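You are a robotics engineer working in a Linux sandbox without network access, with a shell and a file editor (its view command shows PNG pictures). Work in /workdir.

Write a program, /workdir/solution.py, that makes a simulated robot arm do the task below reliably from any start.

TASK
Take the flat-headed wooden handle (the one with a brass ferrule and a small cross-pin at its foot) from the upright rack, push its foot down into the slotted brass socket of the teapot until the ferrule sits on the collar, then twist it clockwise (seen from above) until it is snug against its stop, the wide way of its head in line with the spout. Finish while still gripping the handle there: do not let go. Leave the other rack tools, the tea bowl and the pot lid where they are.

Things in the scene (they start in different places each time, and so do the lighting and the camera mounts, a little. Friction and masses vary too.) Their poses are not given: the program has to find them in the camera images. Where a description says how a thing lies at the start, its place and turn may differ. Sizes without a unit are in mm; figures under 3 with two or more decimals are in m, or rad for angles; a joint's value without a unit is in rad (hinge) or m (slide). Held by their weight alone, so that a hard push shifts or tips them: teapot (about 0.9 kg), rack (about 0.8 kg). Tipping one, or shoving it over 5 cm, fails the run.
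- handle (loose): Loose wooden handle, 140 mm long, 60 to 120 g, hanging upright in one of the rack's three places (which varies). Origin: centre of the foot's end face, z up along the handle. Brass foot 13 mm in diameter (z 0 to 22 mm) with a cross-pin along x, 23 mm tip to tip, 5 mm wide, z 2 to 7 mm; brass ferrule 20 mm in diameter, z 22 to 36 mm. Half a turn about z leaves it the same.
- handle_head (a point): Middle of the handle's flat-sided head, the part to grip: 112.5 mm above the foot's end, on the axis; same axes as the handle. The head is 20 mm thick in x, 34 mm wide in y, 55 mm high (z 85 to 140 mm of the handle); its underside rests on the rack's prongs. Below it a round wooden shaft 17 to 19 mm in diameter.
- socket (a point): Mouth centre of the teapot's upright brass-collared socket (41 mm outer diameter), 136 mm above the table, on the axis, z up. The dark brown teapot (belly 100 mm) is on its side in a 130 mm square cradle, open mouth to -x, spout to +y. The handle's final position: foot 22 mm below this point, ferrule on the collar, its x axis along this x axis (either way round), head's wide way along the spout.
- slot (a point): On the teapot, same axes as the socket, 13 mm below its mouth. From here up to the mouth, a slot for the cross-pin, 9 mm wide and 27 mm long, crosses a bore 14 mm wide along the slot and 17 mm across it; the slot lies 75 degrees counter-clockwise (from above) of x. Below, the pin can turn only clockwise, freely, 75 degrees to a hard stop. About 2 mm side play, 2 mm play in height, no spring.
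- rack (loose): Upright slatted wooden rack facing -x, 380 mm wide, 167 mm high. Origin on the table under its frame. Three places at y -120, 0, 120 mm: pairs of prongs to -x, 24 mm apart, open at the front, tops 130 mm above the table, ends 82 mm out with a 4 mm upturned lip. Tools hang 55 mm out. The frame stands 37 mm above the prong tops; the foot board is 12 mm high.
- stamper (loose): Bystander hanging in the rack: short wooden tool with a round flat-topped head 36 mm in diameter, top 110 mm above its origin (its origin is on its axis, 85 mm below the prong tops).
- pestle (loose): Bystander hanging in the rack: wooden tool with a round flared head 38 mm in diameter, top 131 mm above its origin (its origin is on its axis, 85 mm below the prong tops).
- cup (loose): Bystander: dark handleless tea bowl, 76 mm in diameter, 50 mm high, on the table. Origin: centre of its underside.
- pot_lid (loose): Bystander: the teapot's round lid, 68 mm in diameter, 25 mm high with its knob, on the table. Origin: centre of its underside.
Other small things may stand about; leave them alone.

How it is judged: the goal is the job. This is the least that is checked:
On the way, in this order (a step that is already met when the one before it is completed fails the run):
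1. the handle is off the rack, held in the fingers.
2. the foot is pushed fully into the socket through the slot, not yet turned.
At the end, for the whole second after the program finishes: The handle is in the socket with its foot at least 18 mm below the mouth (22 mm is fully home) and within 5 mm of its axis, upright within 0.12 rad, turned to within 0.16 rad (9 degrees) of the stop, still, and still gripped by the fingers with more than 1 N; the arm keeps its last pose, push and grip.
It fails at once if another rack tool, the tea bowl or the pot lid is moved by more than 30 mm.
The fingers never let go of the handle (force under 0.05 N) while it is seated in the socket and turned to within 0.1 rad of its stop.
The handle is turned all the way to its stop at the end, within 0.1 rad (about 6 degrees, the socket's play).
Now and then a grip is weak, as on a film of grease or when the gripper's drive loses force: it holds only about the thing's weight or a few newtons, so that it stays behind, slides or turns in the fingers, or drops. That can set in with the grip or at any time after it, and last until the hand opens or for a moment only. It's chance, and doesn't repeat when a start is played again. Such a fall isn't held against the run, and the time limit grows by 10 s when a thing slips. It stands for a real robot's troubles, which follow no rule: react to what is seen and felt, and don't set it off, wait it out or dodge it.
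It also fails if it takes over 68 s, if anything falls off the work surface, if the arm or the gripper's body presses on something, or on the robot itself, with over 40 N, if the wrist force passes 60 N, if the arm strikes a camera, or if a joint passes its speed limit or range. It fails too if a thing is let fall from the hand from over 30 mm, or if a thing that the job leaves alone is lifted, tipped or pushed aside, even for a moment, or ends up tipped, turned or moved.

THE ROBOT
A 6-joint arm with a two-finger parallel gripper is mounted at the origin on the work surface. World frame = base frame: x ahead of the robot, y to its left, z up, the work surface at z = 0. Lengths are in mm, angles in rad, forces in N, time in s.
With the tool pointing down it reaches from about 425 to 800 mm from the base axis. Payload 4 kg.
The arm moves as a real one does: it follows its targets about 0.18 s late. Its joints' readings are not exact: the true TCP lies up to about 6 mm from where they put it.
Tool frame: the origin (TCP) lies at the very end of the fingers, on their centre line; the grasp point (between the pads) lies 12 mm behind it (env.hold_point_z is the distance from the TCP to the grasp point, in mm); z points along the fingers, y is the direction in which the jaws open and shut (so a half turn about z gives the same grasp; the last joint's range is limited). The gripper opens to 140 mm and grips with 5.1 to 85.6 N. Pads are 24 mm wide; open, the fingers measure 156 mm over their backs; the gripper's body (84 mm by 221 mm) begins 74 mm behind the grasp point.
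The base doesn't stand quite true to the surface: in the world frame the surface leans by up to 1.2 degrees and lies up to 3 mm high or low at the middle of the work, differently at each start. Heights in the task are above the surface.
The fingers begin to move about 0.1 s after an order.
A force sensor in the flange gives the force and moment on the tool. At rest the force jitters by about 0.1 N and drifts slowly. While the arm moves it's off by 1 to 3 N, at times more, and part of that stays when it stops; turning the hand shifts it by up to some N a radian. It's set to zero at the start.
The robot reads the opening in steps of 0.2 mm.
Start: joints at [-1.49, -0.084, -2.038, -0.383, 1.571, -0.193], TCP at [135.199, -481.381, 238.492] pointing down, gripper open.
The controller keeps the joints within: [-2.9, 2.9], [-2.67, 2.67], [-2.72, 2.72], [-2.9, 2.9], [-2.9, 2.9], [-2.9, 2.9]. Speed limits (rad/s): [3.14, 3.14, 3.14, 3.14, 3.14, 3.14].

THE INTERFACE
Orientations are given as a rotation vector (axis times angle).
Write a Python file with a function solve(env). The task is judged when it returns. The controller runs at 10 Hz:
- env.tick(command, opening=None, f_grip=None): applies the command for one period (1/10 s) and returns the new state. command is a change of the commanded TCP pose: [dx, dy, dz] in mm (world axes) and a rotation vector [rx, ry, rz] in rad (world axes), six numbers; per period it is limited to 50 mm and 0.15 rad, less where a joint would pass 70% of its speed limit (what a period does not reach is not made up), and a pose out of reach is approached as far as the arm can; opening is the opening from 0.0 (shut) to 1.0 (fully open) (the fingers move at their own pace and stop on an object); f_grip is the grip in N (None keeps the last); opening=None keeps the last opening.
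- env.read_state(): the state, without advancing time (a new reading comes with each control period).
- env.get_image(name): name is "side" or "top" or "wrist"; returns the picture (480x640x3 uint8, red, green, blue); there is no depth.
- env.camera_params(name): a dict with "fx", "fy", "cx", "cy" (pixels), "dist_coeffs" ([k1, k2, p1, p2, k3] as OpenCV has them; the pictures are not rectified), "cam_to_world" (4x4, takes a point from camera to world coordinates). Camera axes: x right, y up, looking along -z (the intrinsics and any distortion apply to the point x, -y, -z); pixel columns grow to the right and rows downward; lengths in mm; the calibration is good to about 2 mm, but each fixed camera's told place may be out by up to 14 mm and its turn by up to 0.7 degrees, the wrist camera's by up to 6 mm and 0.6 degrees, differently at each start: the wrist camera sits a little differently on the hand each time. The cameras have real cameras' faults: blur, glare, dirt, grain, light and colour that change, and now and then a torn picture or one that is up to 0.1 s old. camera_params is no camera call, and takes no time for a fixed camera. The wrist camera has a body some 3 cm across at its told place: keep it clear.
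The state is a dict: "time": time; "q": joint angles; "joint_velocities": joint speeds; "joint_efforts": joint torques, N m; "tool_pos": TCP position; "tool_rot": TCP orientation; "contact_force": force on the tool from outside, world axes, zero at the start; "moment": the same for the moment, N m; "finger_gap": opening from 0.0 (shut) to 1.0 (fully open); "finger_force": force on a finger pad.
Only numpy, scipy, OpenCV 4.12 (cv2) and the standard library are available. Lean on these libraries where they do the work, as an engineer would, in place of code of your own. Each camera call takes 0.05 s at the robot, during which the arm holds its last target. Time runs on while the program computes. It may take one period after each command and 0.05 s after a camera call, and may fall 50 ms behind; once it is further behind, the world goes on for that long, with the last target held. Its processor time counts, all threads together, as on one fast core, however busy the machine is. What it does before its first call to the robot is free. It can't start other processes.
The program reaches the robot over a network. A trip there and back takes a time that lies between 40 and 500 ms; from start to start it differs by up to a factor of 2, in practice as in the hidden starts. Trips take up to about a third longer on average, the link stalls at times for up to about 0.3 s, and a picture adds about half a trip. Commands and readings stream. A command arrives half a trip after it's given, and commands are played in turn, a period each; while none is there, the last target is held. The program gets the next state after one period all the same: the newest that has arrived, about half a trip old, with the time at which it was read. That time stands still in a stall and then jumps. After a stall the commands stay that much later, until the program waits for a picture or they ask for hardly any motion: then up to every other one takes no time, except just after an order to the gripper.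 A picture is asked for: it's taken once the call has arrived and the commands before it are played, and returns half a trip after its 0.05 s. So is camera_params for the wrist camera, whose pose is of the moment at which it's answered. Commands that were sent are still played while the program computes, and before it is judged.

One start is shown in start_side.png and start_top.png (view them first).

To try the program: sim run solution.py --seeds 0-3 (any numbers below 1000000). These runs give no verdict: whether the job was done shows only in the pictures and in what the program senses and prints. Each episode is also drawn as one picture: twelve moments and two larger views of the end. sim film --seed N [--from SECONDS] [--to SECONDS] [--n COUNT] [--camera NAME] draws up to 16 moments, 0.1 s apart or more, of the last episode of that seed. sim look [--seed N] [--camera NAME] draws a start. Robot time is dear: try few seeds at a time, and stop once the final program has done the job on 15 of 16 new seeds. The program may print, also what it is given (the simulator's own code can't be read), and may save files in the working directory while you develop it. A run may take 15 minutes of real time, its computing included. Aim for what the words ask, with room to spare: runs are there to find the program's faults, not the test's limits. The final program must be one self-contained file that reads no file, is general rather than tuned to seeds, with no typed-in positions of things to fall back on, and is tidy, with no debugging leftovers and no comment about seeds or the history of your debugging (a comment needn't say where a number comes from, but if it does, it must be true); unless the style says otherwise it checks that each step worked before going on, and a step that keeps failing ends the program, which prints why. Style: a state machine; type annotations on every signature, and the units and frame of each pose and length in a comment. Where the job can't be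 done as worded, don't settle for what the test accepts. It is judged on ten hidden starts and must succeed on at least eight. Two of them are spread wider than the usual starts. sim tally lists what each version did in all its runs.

```bash
cd /workdir; ls -la; sim --help; nproc; python3 -V
```

View /workdir/start_side.png

View /workdir/start_top.png

```text
total 740
drwxr-xr-x  3 agent agent   4096 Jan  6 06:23 .
drwxr-xr-x 23 root  root    4096 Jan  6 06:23 ..
drwxr-xr-x  2 agent agent   4096 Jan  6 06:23 pics
-rw-r--r--  1 agent agent 322058 Jan  1  1970 start_side.png
-rw-r--r--  1 agent agent 418228 Jan  1  1970 start_top.png
usage: sim [-h] {run,look,film,tally} ...

positional arguments:
  {run,look,film,tally}

options:
  -h, --help            show this help message and exit
4
Python 3.13.15
```

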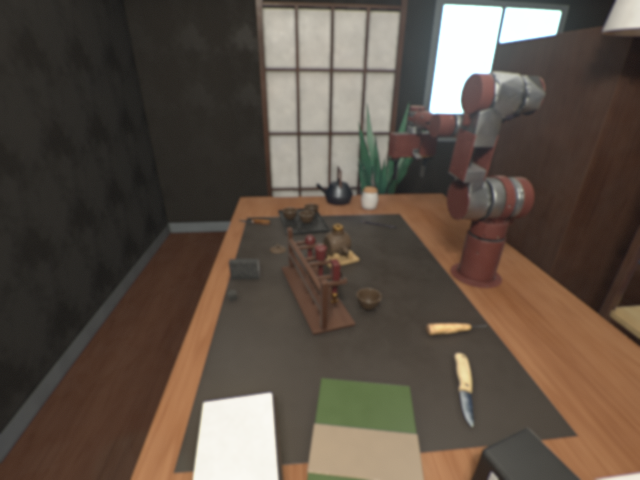

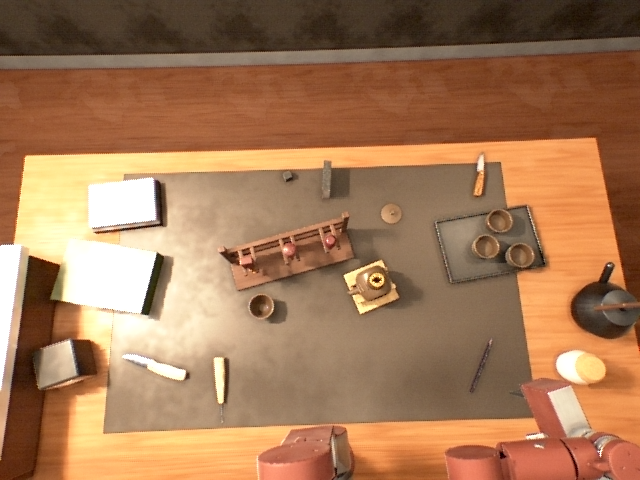

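```bash
cd /workdir; for c in run look film tally; do sim $c --help; done; ls pics; python3 -c "import cv2,scipy,numpy;print(cv2.__version__,scipy.__version__,numpy.__version__)"; python3 -c "import matplotlib"; for s in 1 2 3 4 5 6; do sim look --seed $s --camera top; done; sim look --seed 1 --camera wrist; ls pics
```

```text
usage: sim run [-h] [--seeds SEEDS] [--film] program

positional arguments:
  program

options:
  -h, --help     show this help message and exit
  --seeds SEEDS
  --film
usage: sim look [-h] [--seed SEED] [--camera CAMERA]

options:
  -h, --help       show this help message and exit
  --seed SEED
  --camera CAMERA
usage: sim film [-h] [--seed SEED] [--from START] [--to STOP] [--n N]
                [--camera CAMERA]

options:
  -h, --help       show this help message and exit
  --seed SEED
  --from START
  --to STOP
  --n N
  --camera CAMERA
usage: sim tally [-h] [program]

positional arguments:
  program

options:
  -h, --help  show this help message and exit
4.12.0 1.16.1 2.3.5
picture: /workdir/pics/look_1.png
picture: /workdir/pics/look_2.png
picture: /workdir/pics/look_3.png
picture: /workdir/pics/look_4.png
picture: /workdir/pics/look_5.png
picture: /workdir/pics/look_6.png
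picture: /workdir/pics/look_7.png
look_1.png
look_2.png
look_3.png
look_4.png
look_5.png
look_6.png
look_7.png
Traceback (most recent call last):
  File "<string>", line 1, in <module>
    import matplotlib
ModuleNotFoundError: No module named 'matplotlib'
```

```bash
cd /workdir; python3 -c "
import cv2,numpy as np
I=[cv2.imread(f'pics/look_{i}.png') for i in range(1,7)]
print(I[0].shape)
cv2.imwrite('m.png',np.vstack([np.hstack(I[:3]),np.hstack(I[3:])]))"
```

View /workdir/m.png

View /workdir/pics/look_7.png

```text
(480, 640, 3)
```

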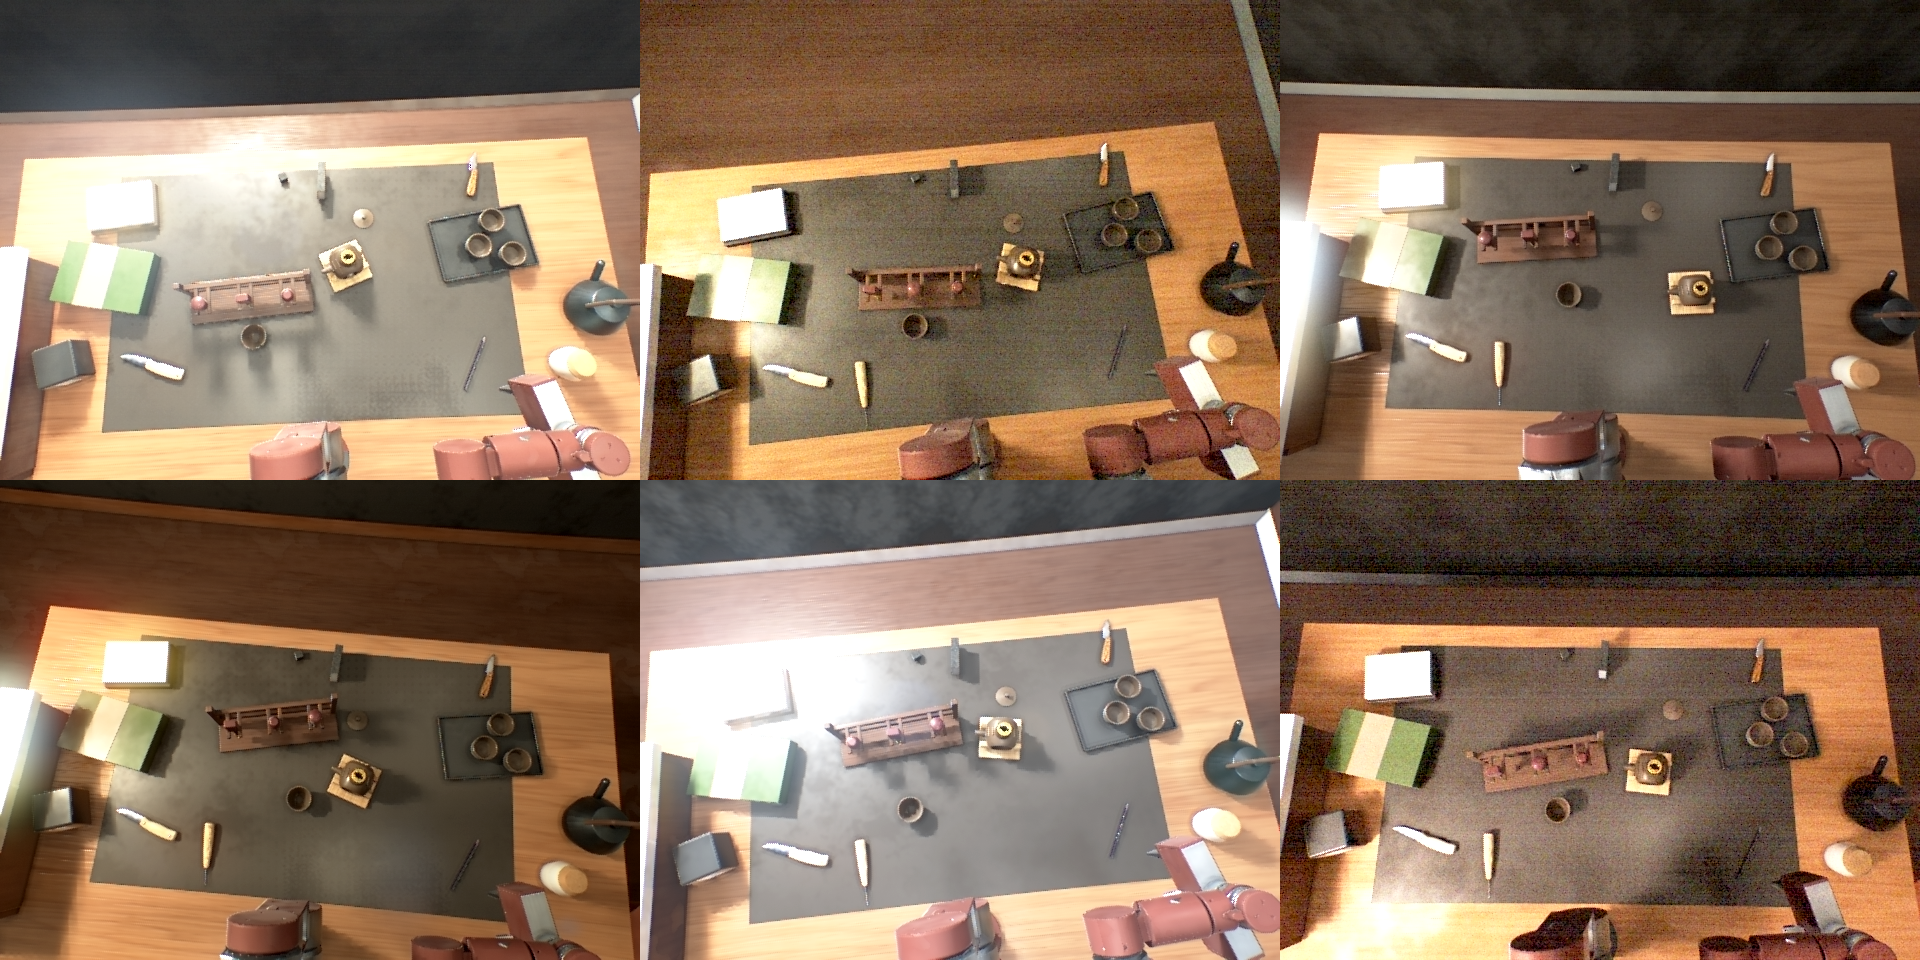

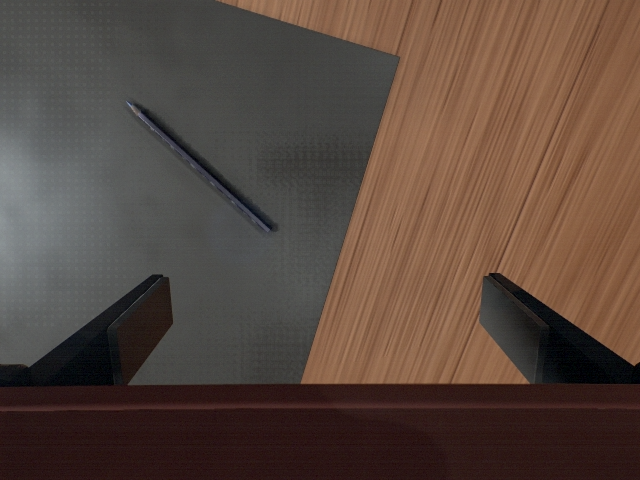

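```bash
cd /workdir; mkdir -p d; cat > probe.py <<'E'
import numpy as np, cv2, pickle, time, os
def solve(env):
    np.set_printoptions(precision=3,suppress=True)
    s=env.read_state(); print(s, env.hold_point_z)
    D={}
    for n in ('top','side','wrist'):
        p=env.camera_params(n); im=env.get_image(n); D[n]=(p,im); print(n,p,env.read_state()['time'])
    D['s']=s
    k=len(os.listdir('d'))
    pickle.dump(D,open(f'd/p{k}_{int(D["top"][0]["cam_to_world"][0][3]*100)}.pk','wb'))
E
sim run probe.py --seeds 0-1; ls d pics
```

```text
seed 0: ran (2.19 s)
  peaks (forces smoothed over 0.04 s; joint_speed as a share of its limit): {'wrist_N': 0.1, 'joint_speed': 0.0}
  printed:
    {'time': 0.0, 'q': array([-1.489, -0.084, -2.047, -0.379,  1.571, -0.193]), 'joint_velocities': array([-0.001, -0.   , -0.   , -0.   , -0.001, -0.   ]), 'joint_efforts': array([ -0.118, -25.906,  25.884,  -6.137,  -0.019,   0.017]), 'tool_pos': array([ 134.864, -476.593,  232.586]), 'tool_rot': array([-2.495,  1.891,  0.015]), 'contact_force': array([0., 0., 0.]), 'moment': array([-0.   , -0.001,  0.001]), 'finger_force': 0.0, 'finger_gap': 1.0005126014523709} 11.5
    top {'fx': 399.5, 'fy': 399.5, 'cx': 318.1, 'cy': 258.2, 'dist_coeffs': array([0.032, 0.   , 0.   , 0.   , 0.   ]), 'cam_to_world': array([[  -0.031,    0.978,   -0.208,  330.002],
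           [  -0.999,   -0.033,   -0.007,  -39.026],
           [  -0.014,    0.208,    0.978, 1236.754],
           [   0.   ,    0.   ,    0.   ,    1.   ]])} 0.175
    side {'fx': 334.2857142857143, 'fy': 334.2857142857143, 'cx': 321.5, 'cy': 245.49999999999997, 'dist_coeffs': array([-0.03,  0.  ,  0.  ,  0.  ,  0.  ]), 'cam_to_world': array([[ -0.997,  -0.013,   0.078, 655.886],
           [  0.075,  -0.473,   0.878, 977.871],
           [  0.026,   0.881,   0.472, 648.372],
           [  0.   ,   0.   ,   0.   ,   1.   ]])} 0.4417
    wrist {'fx': 422.9333333333333, 'fy': 422.9333333333333, 'cx': 319.09999999999997, 'cy': 233.36666666666667, 'dist_coeffs': array([0.023, 0.   , 0.   , 0.   , 0.   ]), 'cam_to_world': array([[  -0.963,    0.262,    0.068,  161.668],
           [  -0.271,   -0.929,   -0.252, -546.839],
           [  -0.003,   -0.261,    0.965,  412.089],
           [   0.   ,    0.   ,    0.   ,    1.   ]])} 0.825
seed 1: ran (2.26 s)
  peaks (forces smoothed over 0.04 s; joint_speed as a share of its limit): {'wrist_N': 0.11, 'joint_speed': 0.0}
  printed:
    {'time': 0.0, 'q': array([-1.49 , -0.084, -2.047, -0.379,  1.571, -0.192]), 'joint_velocities': array([-0.002,  0.   , -0.   ,  0.   , -0.   ,  0.001]), 'joint_efforts': array([  0.424, -26.272,  25.789,  -6.11 ,   0.057,   0.04 ]), 'tool_pos': array([ 134.744, -476.629,  232.597]), 'tool_rot': array([-2.495,  1.891,  0.015]), 'contact_force': array([0., 0., 0.]), 'moment': array([0.012, 0.008, 0.004]), 'finger_force': 0.0, 'finger_gap': 1.0005126014523709} 11.5
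    top {'fx': 399.5, 'fy': 399.5, 'cx': 318.1, 'cy': 258.2, 'dist_coeffs': array([0.032, 0.   , 0.   , 0.   , 0.   ]), 'cam_to_world': array([[  -0.04 ,    0.979,   -0.201,  322.895],
           [  -0.999,   -0.042,   -0.005,  -10.294],
           [  -0.013,    0.2  ,    0.98 , 1252.784],
           [   0.   ,    0.   ,    0.   ,    1.   ]])} 0.1833
    side {'fx': 334.2857142857143, 'fy': 334.2857142857143, 'cx': 321.5, 'cy': 245.49999999999997, 'dist_coeffs': array([-0.03,  0.  ,  0.  ,  0.  ,  0.  ]), 'cam_to_world': array([[ -0.995,  -0.048,   0.09 , 666.197],
           [  0.102,  -0.462,   0.881, 999.236],
           [ -0.   ,   0.886,   0.464, 647.017],
           [  0.   ,   0.   ,   0.   ,   1.   ]])} 0.4667
    wrist {'fx': 422.9333333333333, 'fy': 422.9333333333333, 'cx': 319.09999999999997, 'cy': 233.36666666666667, 'dist_coeffs': array([0.023, 0.   , 0.   , 0.   , 0.   ]), 'cam_to_world': array([[  -0.963,    0.262,    0.068,  161.552],
           [  -0.27 ,   -0.929,   -0.252, -546.88 ],
           [  -0.002,   -0.261,    0.965,  412.075],
           [   0.   ,    0.   ,    0.   ,    1.   ]])} 0.8833
2 run
d:
p0_32289.pk
p1_33000.pk

pics:
look_1.png
look_2.png
look_3.png
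look_4.png
look_5.png
look_6.png
look_7.png
```

```bash
cd /workdir; cat > t.py <<'E'
import pickle,numpy as np,cv2,glob
from scipy.spatial.transform import Rotation as Ro
np.set_printoptions(precision=3,suppress=True)
for f in glob.glob('d/p*.pk'):
    D=pickle.load(open(f,'rb')); s=D['s']
    T=np.eye(4);T[:3,:3]=Ro.from_rotvec(s['tool_rot']).as_matrix();T[:3,3]=s['tool_pos']
    print(T);print(np.linalg.inv(T)@D['wrist'][0]['cam_to_world'])
    im=D['top'][1][170:370,160:440,::-1]
    cv2.imwrite(f+'.png',cv2.resize(im,None,fx=4,fy=4,interpolation=cv2.INTER_CUBIC))
E
python3 t.py
```

View /workdir/d/p1_33000.pk.png

```text
[[   0.27    -0.963   -0.001  134.744]
 [  -0.963   -0.27     0.014 -476.629]
 [  -0.014   -0.003   -1.     232.597]
 [   0.       0.       0.       1.   ]]
[[   0.       0.969    0.247   72.388]
 [   1.      -0.      -0.      -7.304]
 [  -0.       0.247   -0.969 -180.48 ]
 [   0.       0.       0.       1.   ]]
[[   0.27    -0.963   -0.001  134.864]
 [  -0.963   -0.27     0.014 -476.593]
 [  -0.014   -0.003   -1.     232.586]
 [   0.       0.       0.       1.   ]]
[[   0.       0.969    0.247   72.386]
 [   1.      -0.      -0.      -7.301]
 [  -0.       0.247   -0.969 -180.503]
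 [   0.       0.       0.       1.   ]]
```

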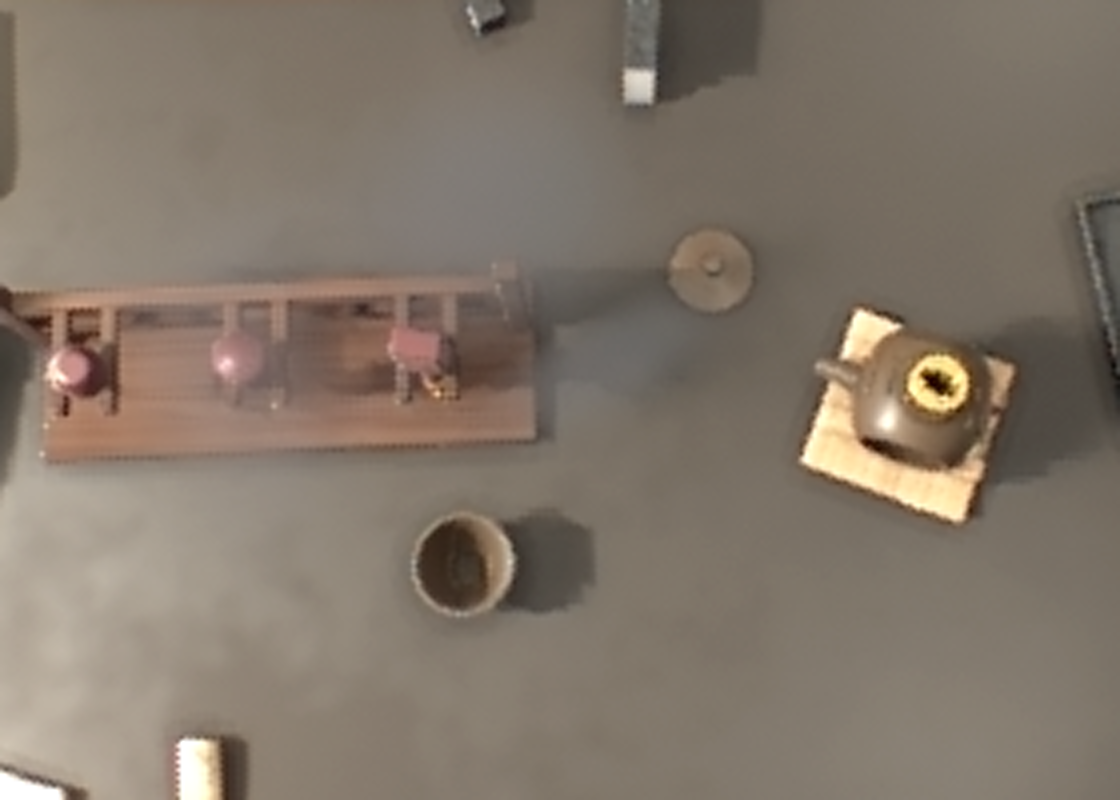

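```bash
cd /workdir; for s in 7 8 9 10 11 12 13 14 15 16 17 18 19 20 21 22 23 24; do sim look --seed $s --camera top >/dev/null; done; mkdir -p tops; for i in 1 2 3 4 5 6 $(seq 8 25); do cp pics/look_$i.png tops/; done
cat > t.py <<'E'
import cv2,numpy as np,glob
F=sorted(glob.glob('tops/*.png'))
A=[];B=[];C=[]
for f in F:
    im=cv2.imread(f)[160:380,150:470]
    L=np.log(cv2.GaussianBlur(im.astype('f4'),(0,0),1)+8)
    A.append(im); 
    a=L[...,2]-L[...,1]; b=L[...,1]-L[...,0]
    B.append(np.clip(64+400*(a-np.median(a)),0,255).astype('u1'));C.append(np.clip(64+300*(b-np.median(b)),0,255).astype('u1'))
g=lambda A:np.vstack([np.hstack(A[i:i+6]) for i in range(0,24,6)])
cv2.imwrite('m.png',g(A));cv2.imwrite('m2.png',np.vstack([g(B),g(C)]))
E
python3 t.py
```

View /workdir/m.png

View /workdir/m2.png

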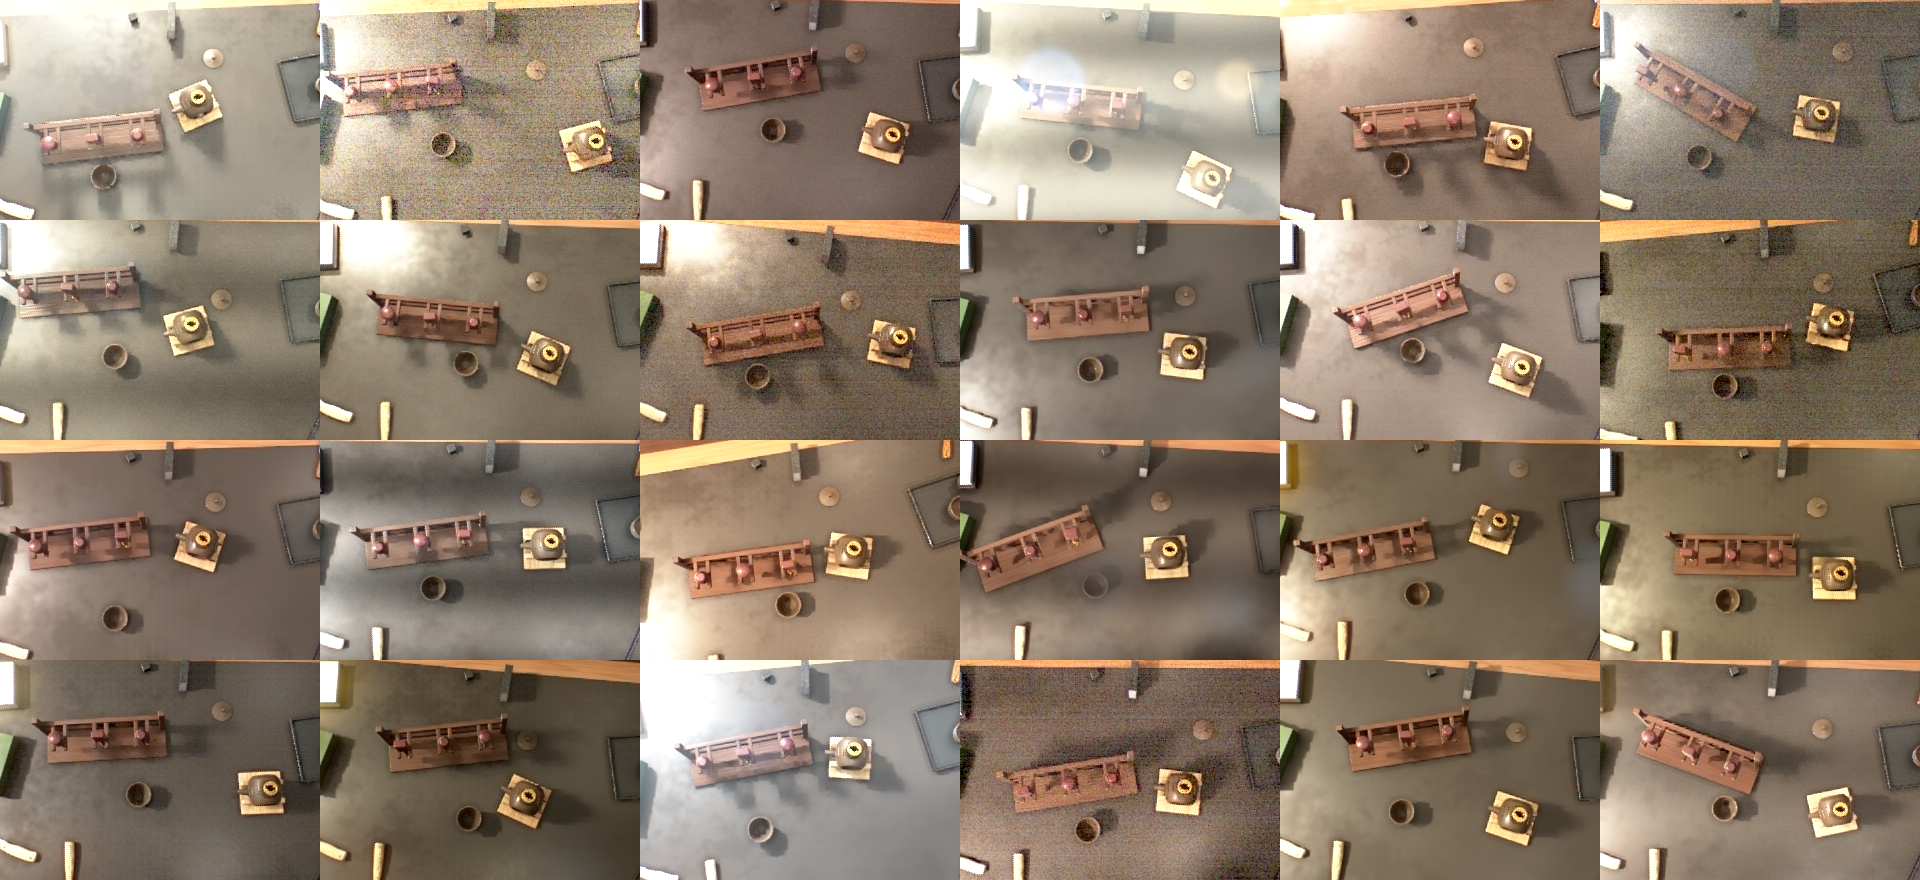

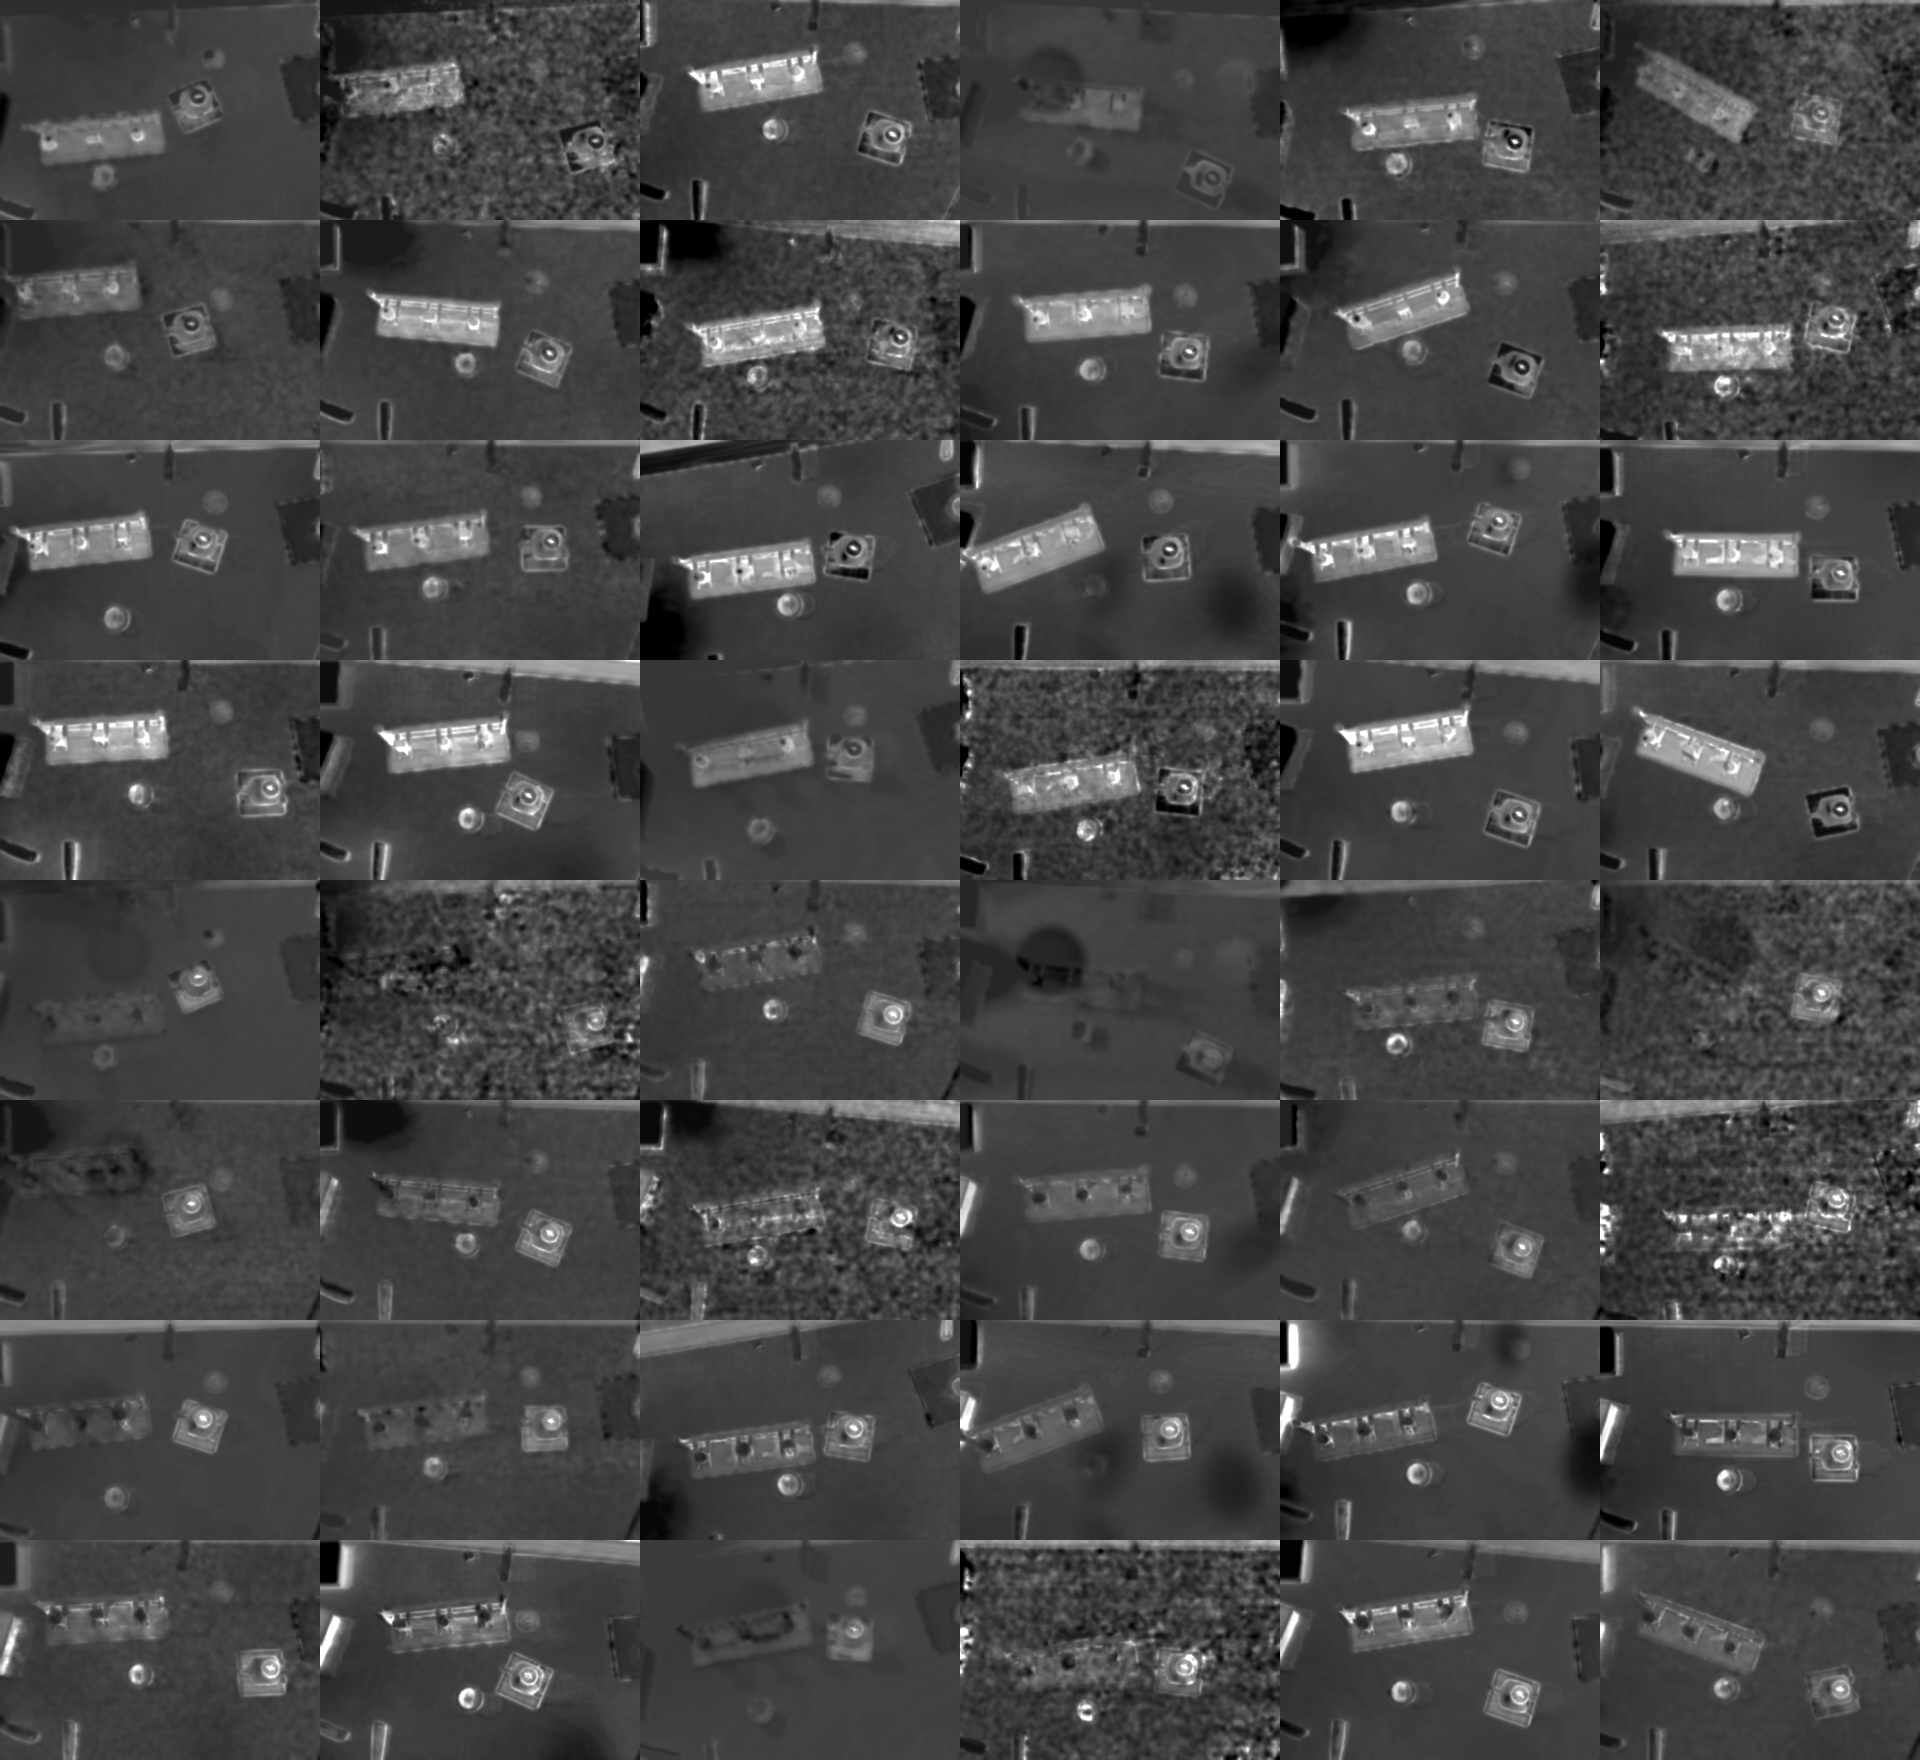

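```bash
cd /workdir; cat > lib.py <<'E'
import numpy as np, cv2, pickle
from scipy.spatial.transform import Rotation as Ro
np.set_printoptions(precision=3,suppress=True,linewidth=160)
def pose(p,yaw=0):
    T=np.eye(4);T[:3,:3]=Ro.from_euler('z',yaw).as_matrix();T[:3,3]=p;return T
def tp(s):
    T=np.eye(4);T[:3,:3]=Ro.from_rotvec(s['tool_rot']).as_matrix();T[:3,3]=s['tool_pos'];return T
def down(p,yaw):
    return pose(p,yaw)@np.diag([1,-1,-1,1.])
def proj(P,T,X):
    c=(X-T[:3,3])@T[:3,:3]
    x=c[...,0]/-c[...,2];y=c[...,1]/c[...,2]
    k=1+P['dist_coeffs'][0]*(x*x+y*y)
    return np.stack([P['fx']*x*k+P['cx'],P['fy']*y*k+P['cy']],-1)
def ortho(im,P,T,F,xs,ys):
    X,Y=np.meshgrid(xs,ys,indexing='ij')
    W=np.stack([X,Y,0*X],-1)@F[:3,:3].T+F[:3,3]
    return cv2.remap(im,proj(P,T,W).astype('f4'),None,cv2.INTER_LINEAR,borderMode=cv2.BORDER_REPLICATE)
def match(f,fn,half,step,yaws):
    g=np.arange(-half,half+1)*step
    X,Y=np.meshgrid(g,g,indexing='ij');best=(-9,)
    for a in yaws:
        t=fn(X*np.cos(a)+Y*np.sin(a),-X*np.sin(a)+Y*np.cos(a)).astype('f4')
        m=(t!=0).astype('f4'); t=(t-t.sum()/m.sum())*m
        n=m.sum()
        c=cv2.filter2D(f,-1,t);s1=cv2.filter2D(f,-1,m);s2=cv2.filter2D(f*f,-1,m)
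        r=c/np.sqrt((np.maximum(s2-s1*s1/n,0)+n*1e-4)*(t*t).sum())
        _,v,_,l=cv2.minMaxLoc(r)
        if v>best[0]:best=(v,l[1],l[0],a)
    return best
def coarse(im,P):
    T=P['cam_to_world'];st=4
    xs=np.arange(300,900,st);ys=np.arange(-520,520,st)
    o=ortho(cv2.GaussianBlur(im.astype('f4'),(0,0),1),P,T,pose([0,0,12]),xs,ys)
    L=np.log(o+8)
    def rack(x,y):
        d=np.maximum(abs(x)-62,abs(y)-190);return np.where(d<0,1,np.where(d<30,-1,0))
    def crad(x,y):
        d=np.maximum(abs(x),abs(y))-65;r=np.hypot(x-10,y)
        return np.where(d<0,np.where(r<45,0,np.where(r>60,1,0)),np.where(d<20,-1,0))+np.where((r<45)&(r>35),-1,0)
    out=[]
    for f,fn,h in((L[...,0]-L[...,1],rack,60),(L[...,0]+L[...,1],crad,31)):
        v,i,j,a=match(f,fn,h,st,np.radians(np.arange(-44,45,4)))
        out.append((v,xs[i],ys[j],a))
    return out
E
cat > t.py <<'E'
from lib import *
import glob,time
P=pickle.load(open('d/p1_33000.pk','rb'))['top'][0]
A=[]
for f in sorted(glob.glob('tops/*.png')):
    im=cv2.imread(f);t=time.process_time();o=coarse(im[...,::-1],P);print(np.array(o).ravel(),time.process_time()-t)
    for (v,x,y,a),(w,h) in zip(o,((62,190),(65,65))):
        F=pose([x,y,12],a);X=np.array([[w,h,0],[w,-h,0],[-w,-h,0],[-w,h,0]])@F[:3,:3].T+F[:3,3]
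        cv2.polylines(im,[proj(P,P['cam_to_world'],X).round().astype('i4')],True,(0,255,0))
    A.append(im[160:380,150:470])
cv2.imwrite('m.png',np.vstack([np.hstack(A[i:i+6]) for i in range(0,24,6)]))
E
python3 t.py
```

View /workdir/m.png

```text
[   0.827  476.     180.       0.07     0.653  568.    -116.       0.349] 0.8608345480000001
[   0.663  632.     240.       0.07     0.559  436.    -320.       0.209] 0.7930814419999996
[   0.734  656.     124.       0.14     0.709  460.    -256.      -0.349] 0.7996908320000005
[   0.552  568.     112.      -0.07     0.444  336.    -252.      -0.419] 0.804794061
[   0.74   516.      76.       0.07     0.658  440.    -208.      -0.209] 0.7804902199999999
[   0.818  608.     196.      -0.559    0.77   524.    -176.      -0.209] 0.8029287400000005
[  0.735 688.    252.      0.07    0.717 552.    -92.      0.209] 0.7766431200000001
[   0.861  592.     128.      -0.14     0.689  464.    -196.      -0.419] 0.7771341490000001
[   0.809  540.     116.       0.14     0.592  504.    -284.      -0.279] 0.7937197600000001
[   0.81   604.      96.       0.07     0.773  468.    -196.      -0.14 ] 0.7611655420000005
[   0.729  620.     100.       0.279    0.673  424.    -228.      -0.419] 0.7766851199999998
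[   0.768  504.      92.       0.       0.755  560.    -220.      -0.279] 0.7589776959999988
[   0.796  584.     220.       0.07     0.781  564.    -128.      -0.349] 0.7825709800000009
[   0.766  588.     164.       0.14     0.701  556.    -204.       0.   ] 0.7839000899999995
[   0.796  500.     148.       0.14     0.717  532.    -156.      -0.209] 0.789652649999999
[   0.744  564.     248.       0.349    0.755  528.    -144.       0.   ] 0.7869624599999998
[   0.731  560.     204.       0.14     0.756  616.    -172.      -0.349] 0.7813780499999989
[   0.843  544.      72.      -0.07     0.742  460.    -228.      -0.07 ] 0.7896931000000009
[   0.756  660.     164.       0.07     0.679  476.    -312.       0.   ] 0.7849070999999981
[   0.754  896.    -520.       0.       0.774  456.    -136.      -0.489] 0.7962341500000001
[   0.82   608.     148.       0.209    0.646  588.    -160.      -0.14 ] 0.826103861
[   0.705  524.     132.       0.07     0.746  480.    -180.      -0.14 ] 0.8025589080000017
[   0.749  896.    -500.       0.       0.759  400.    -216.      -0.349] 0.8155619680000008
[   0.818  612.     176.      -0.349    0.655  416.    -220.       0.14 ] 0.7768509770000023
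```

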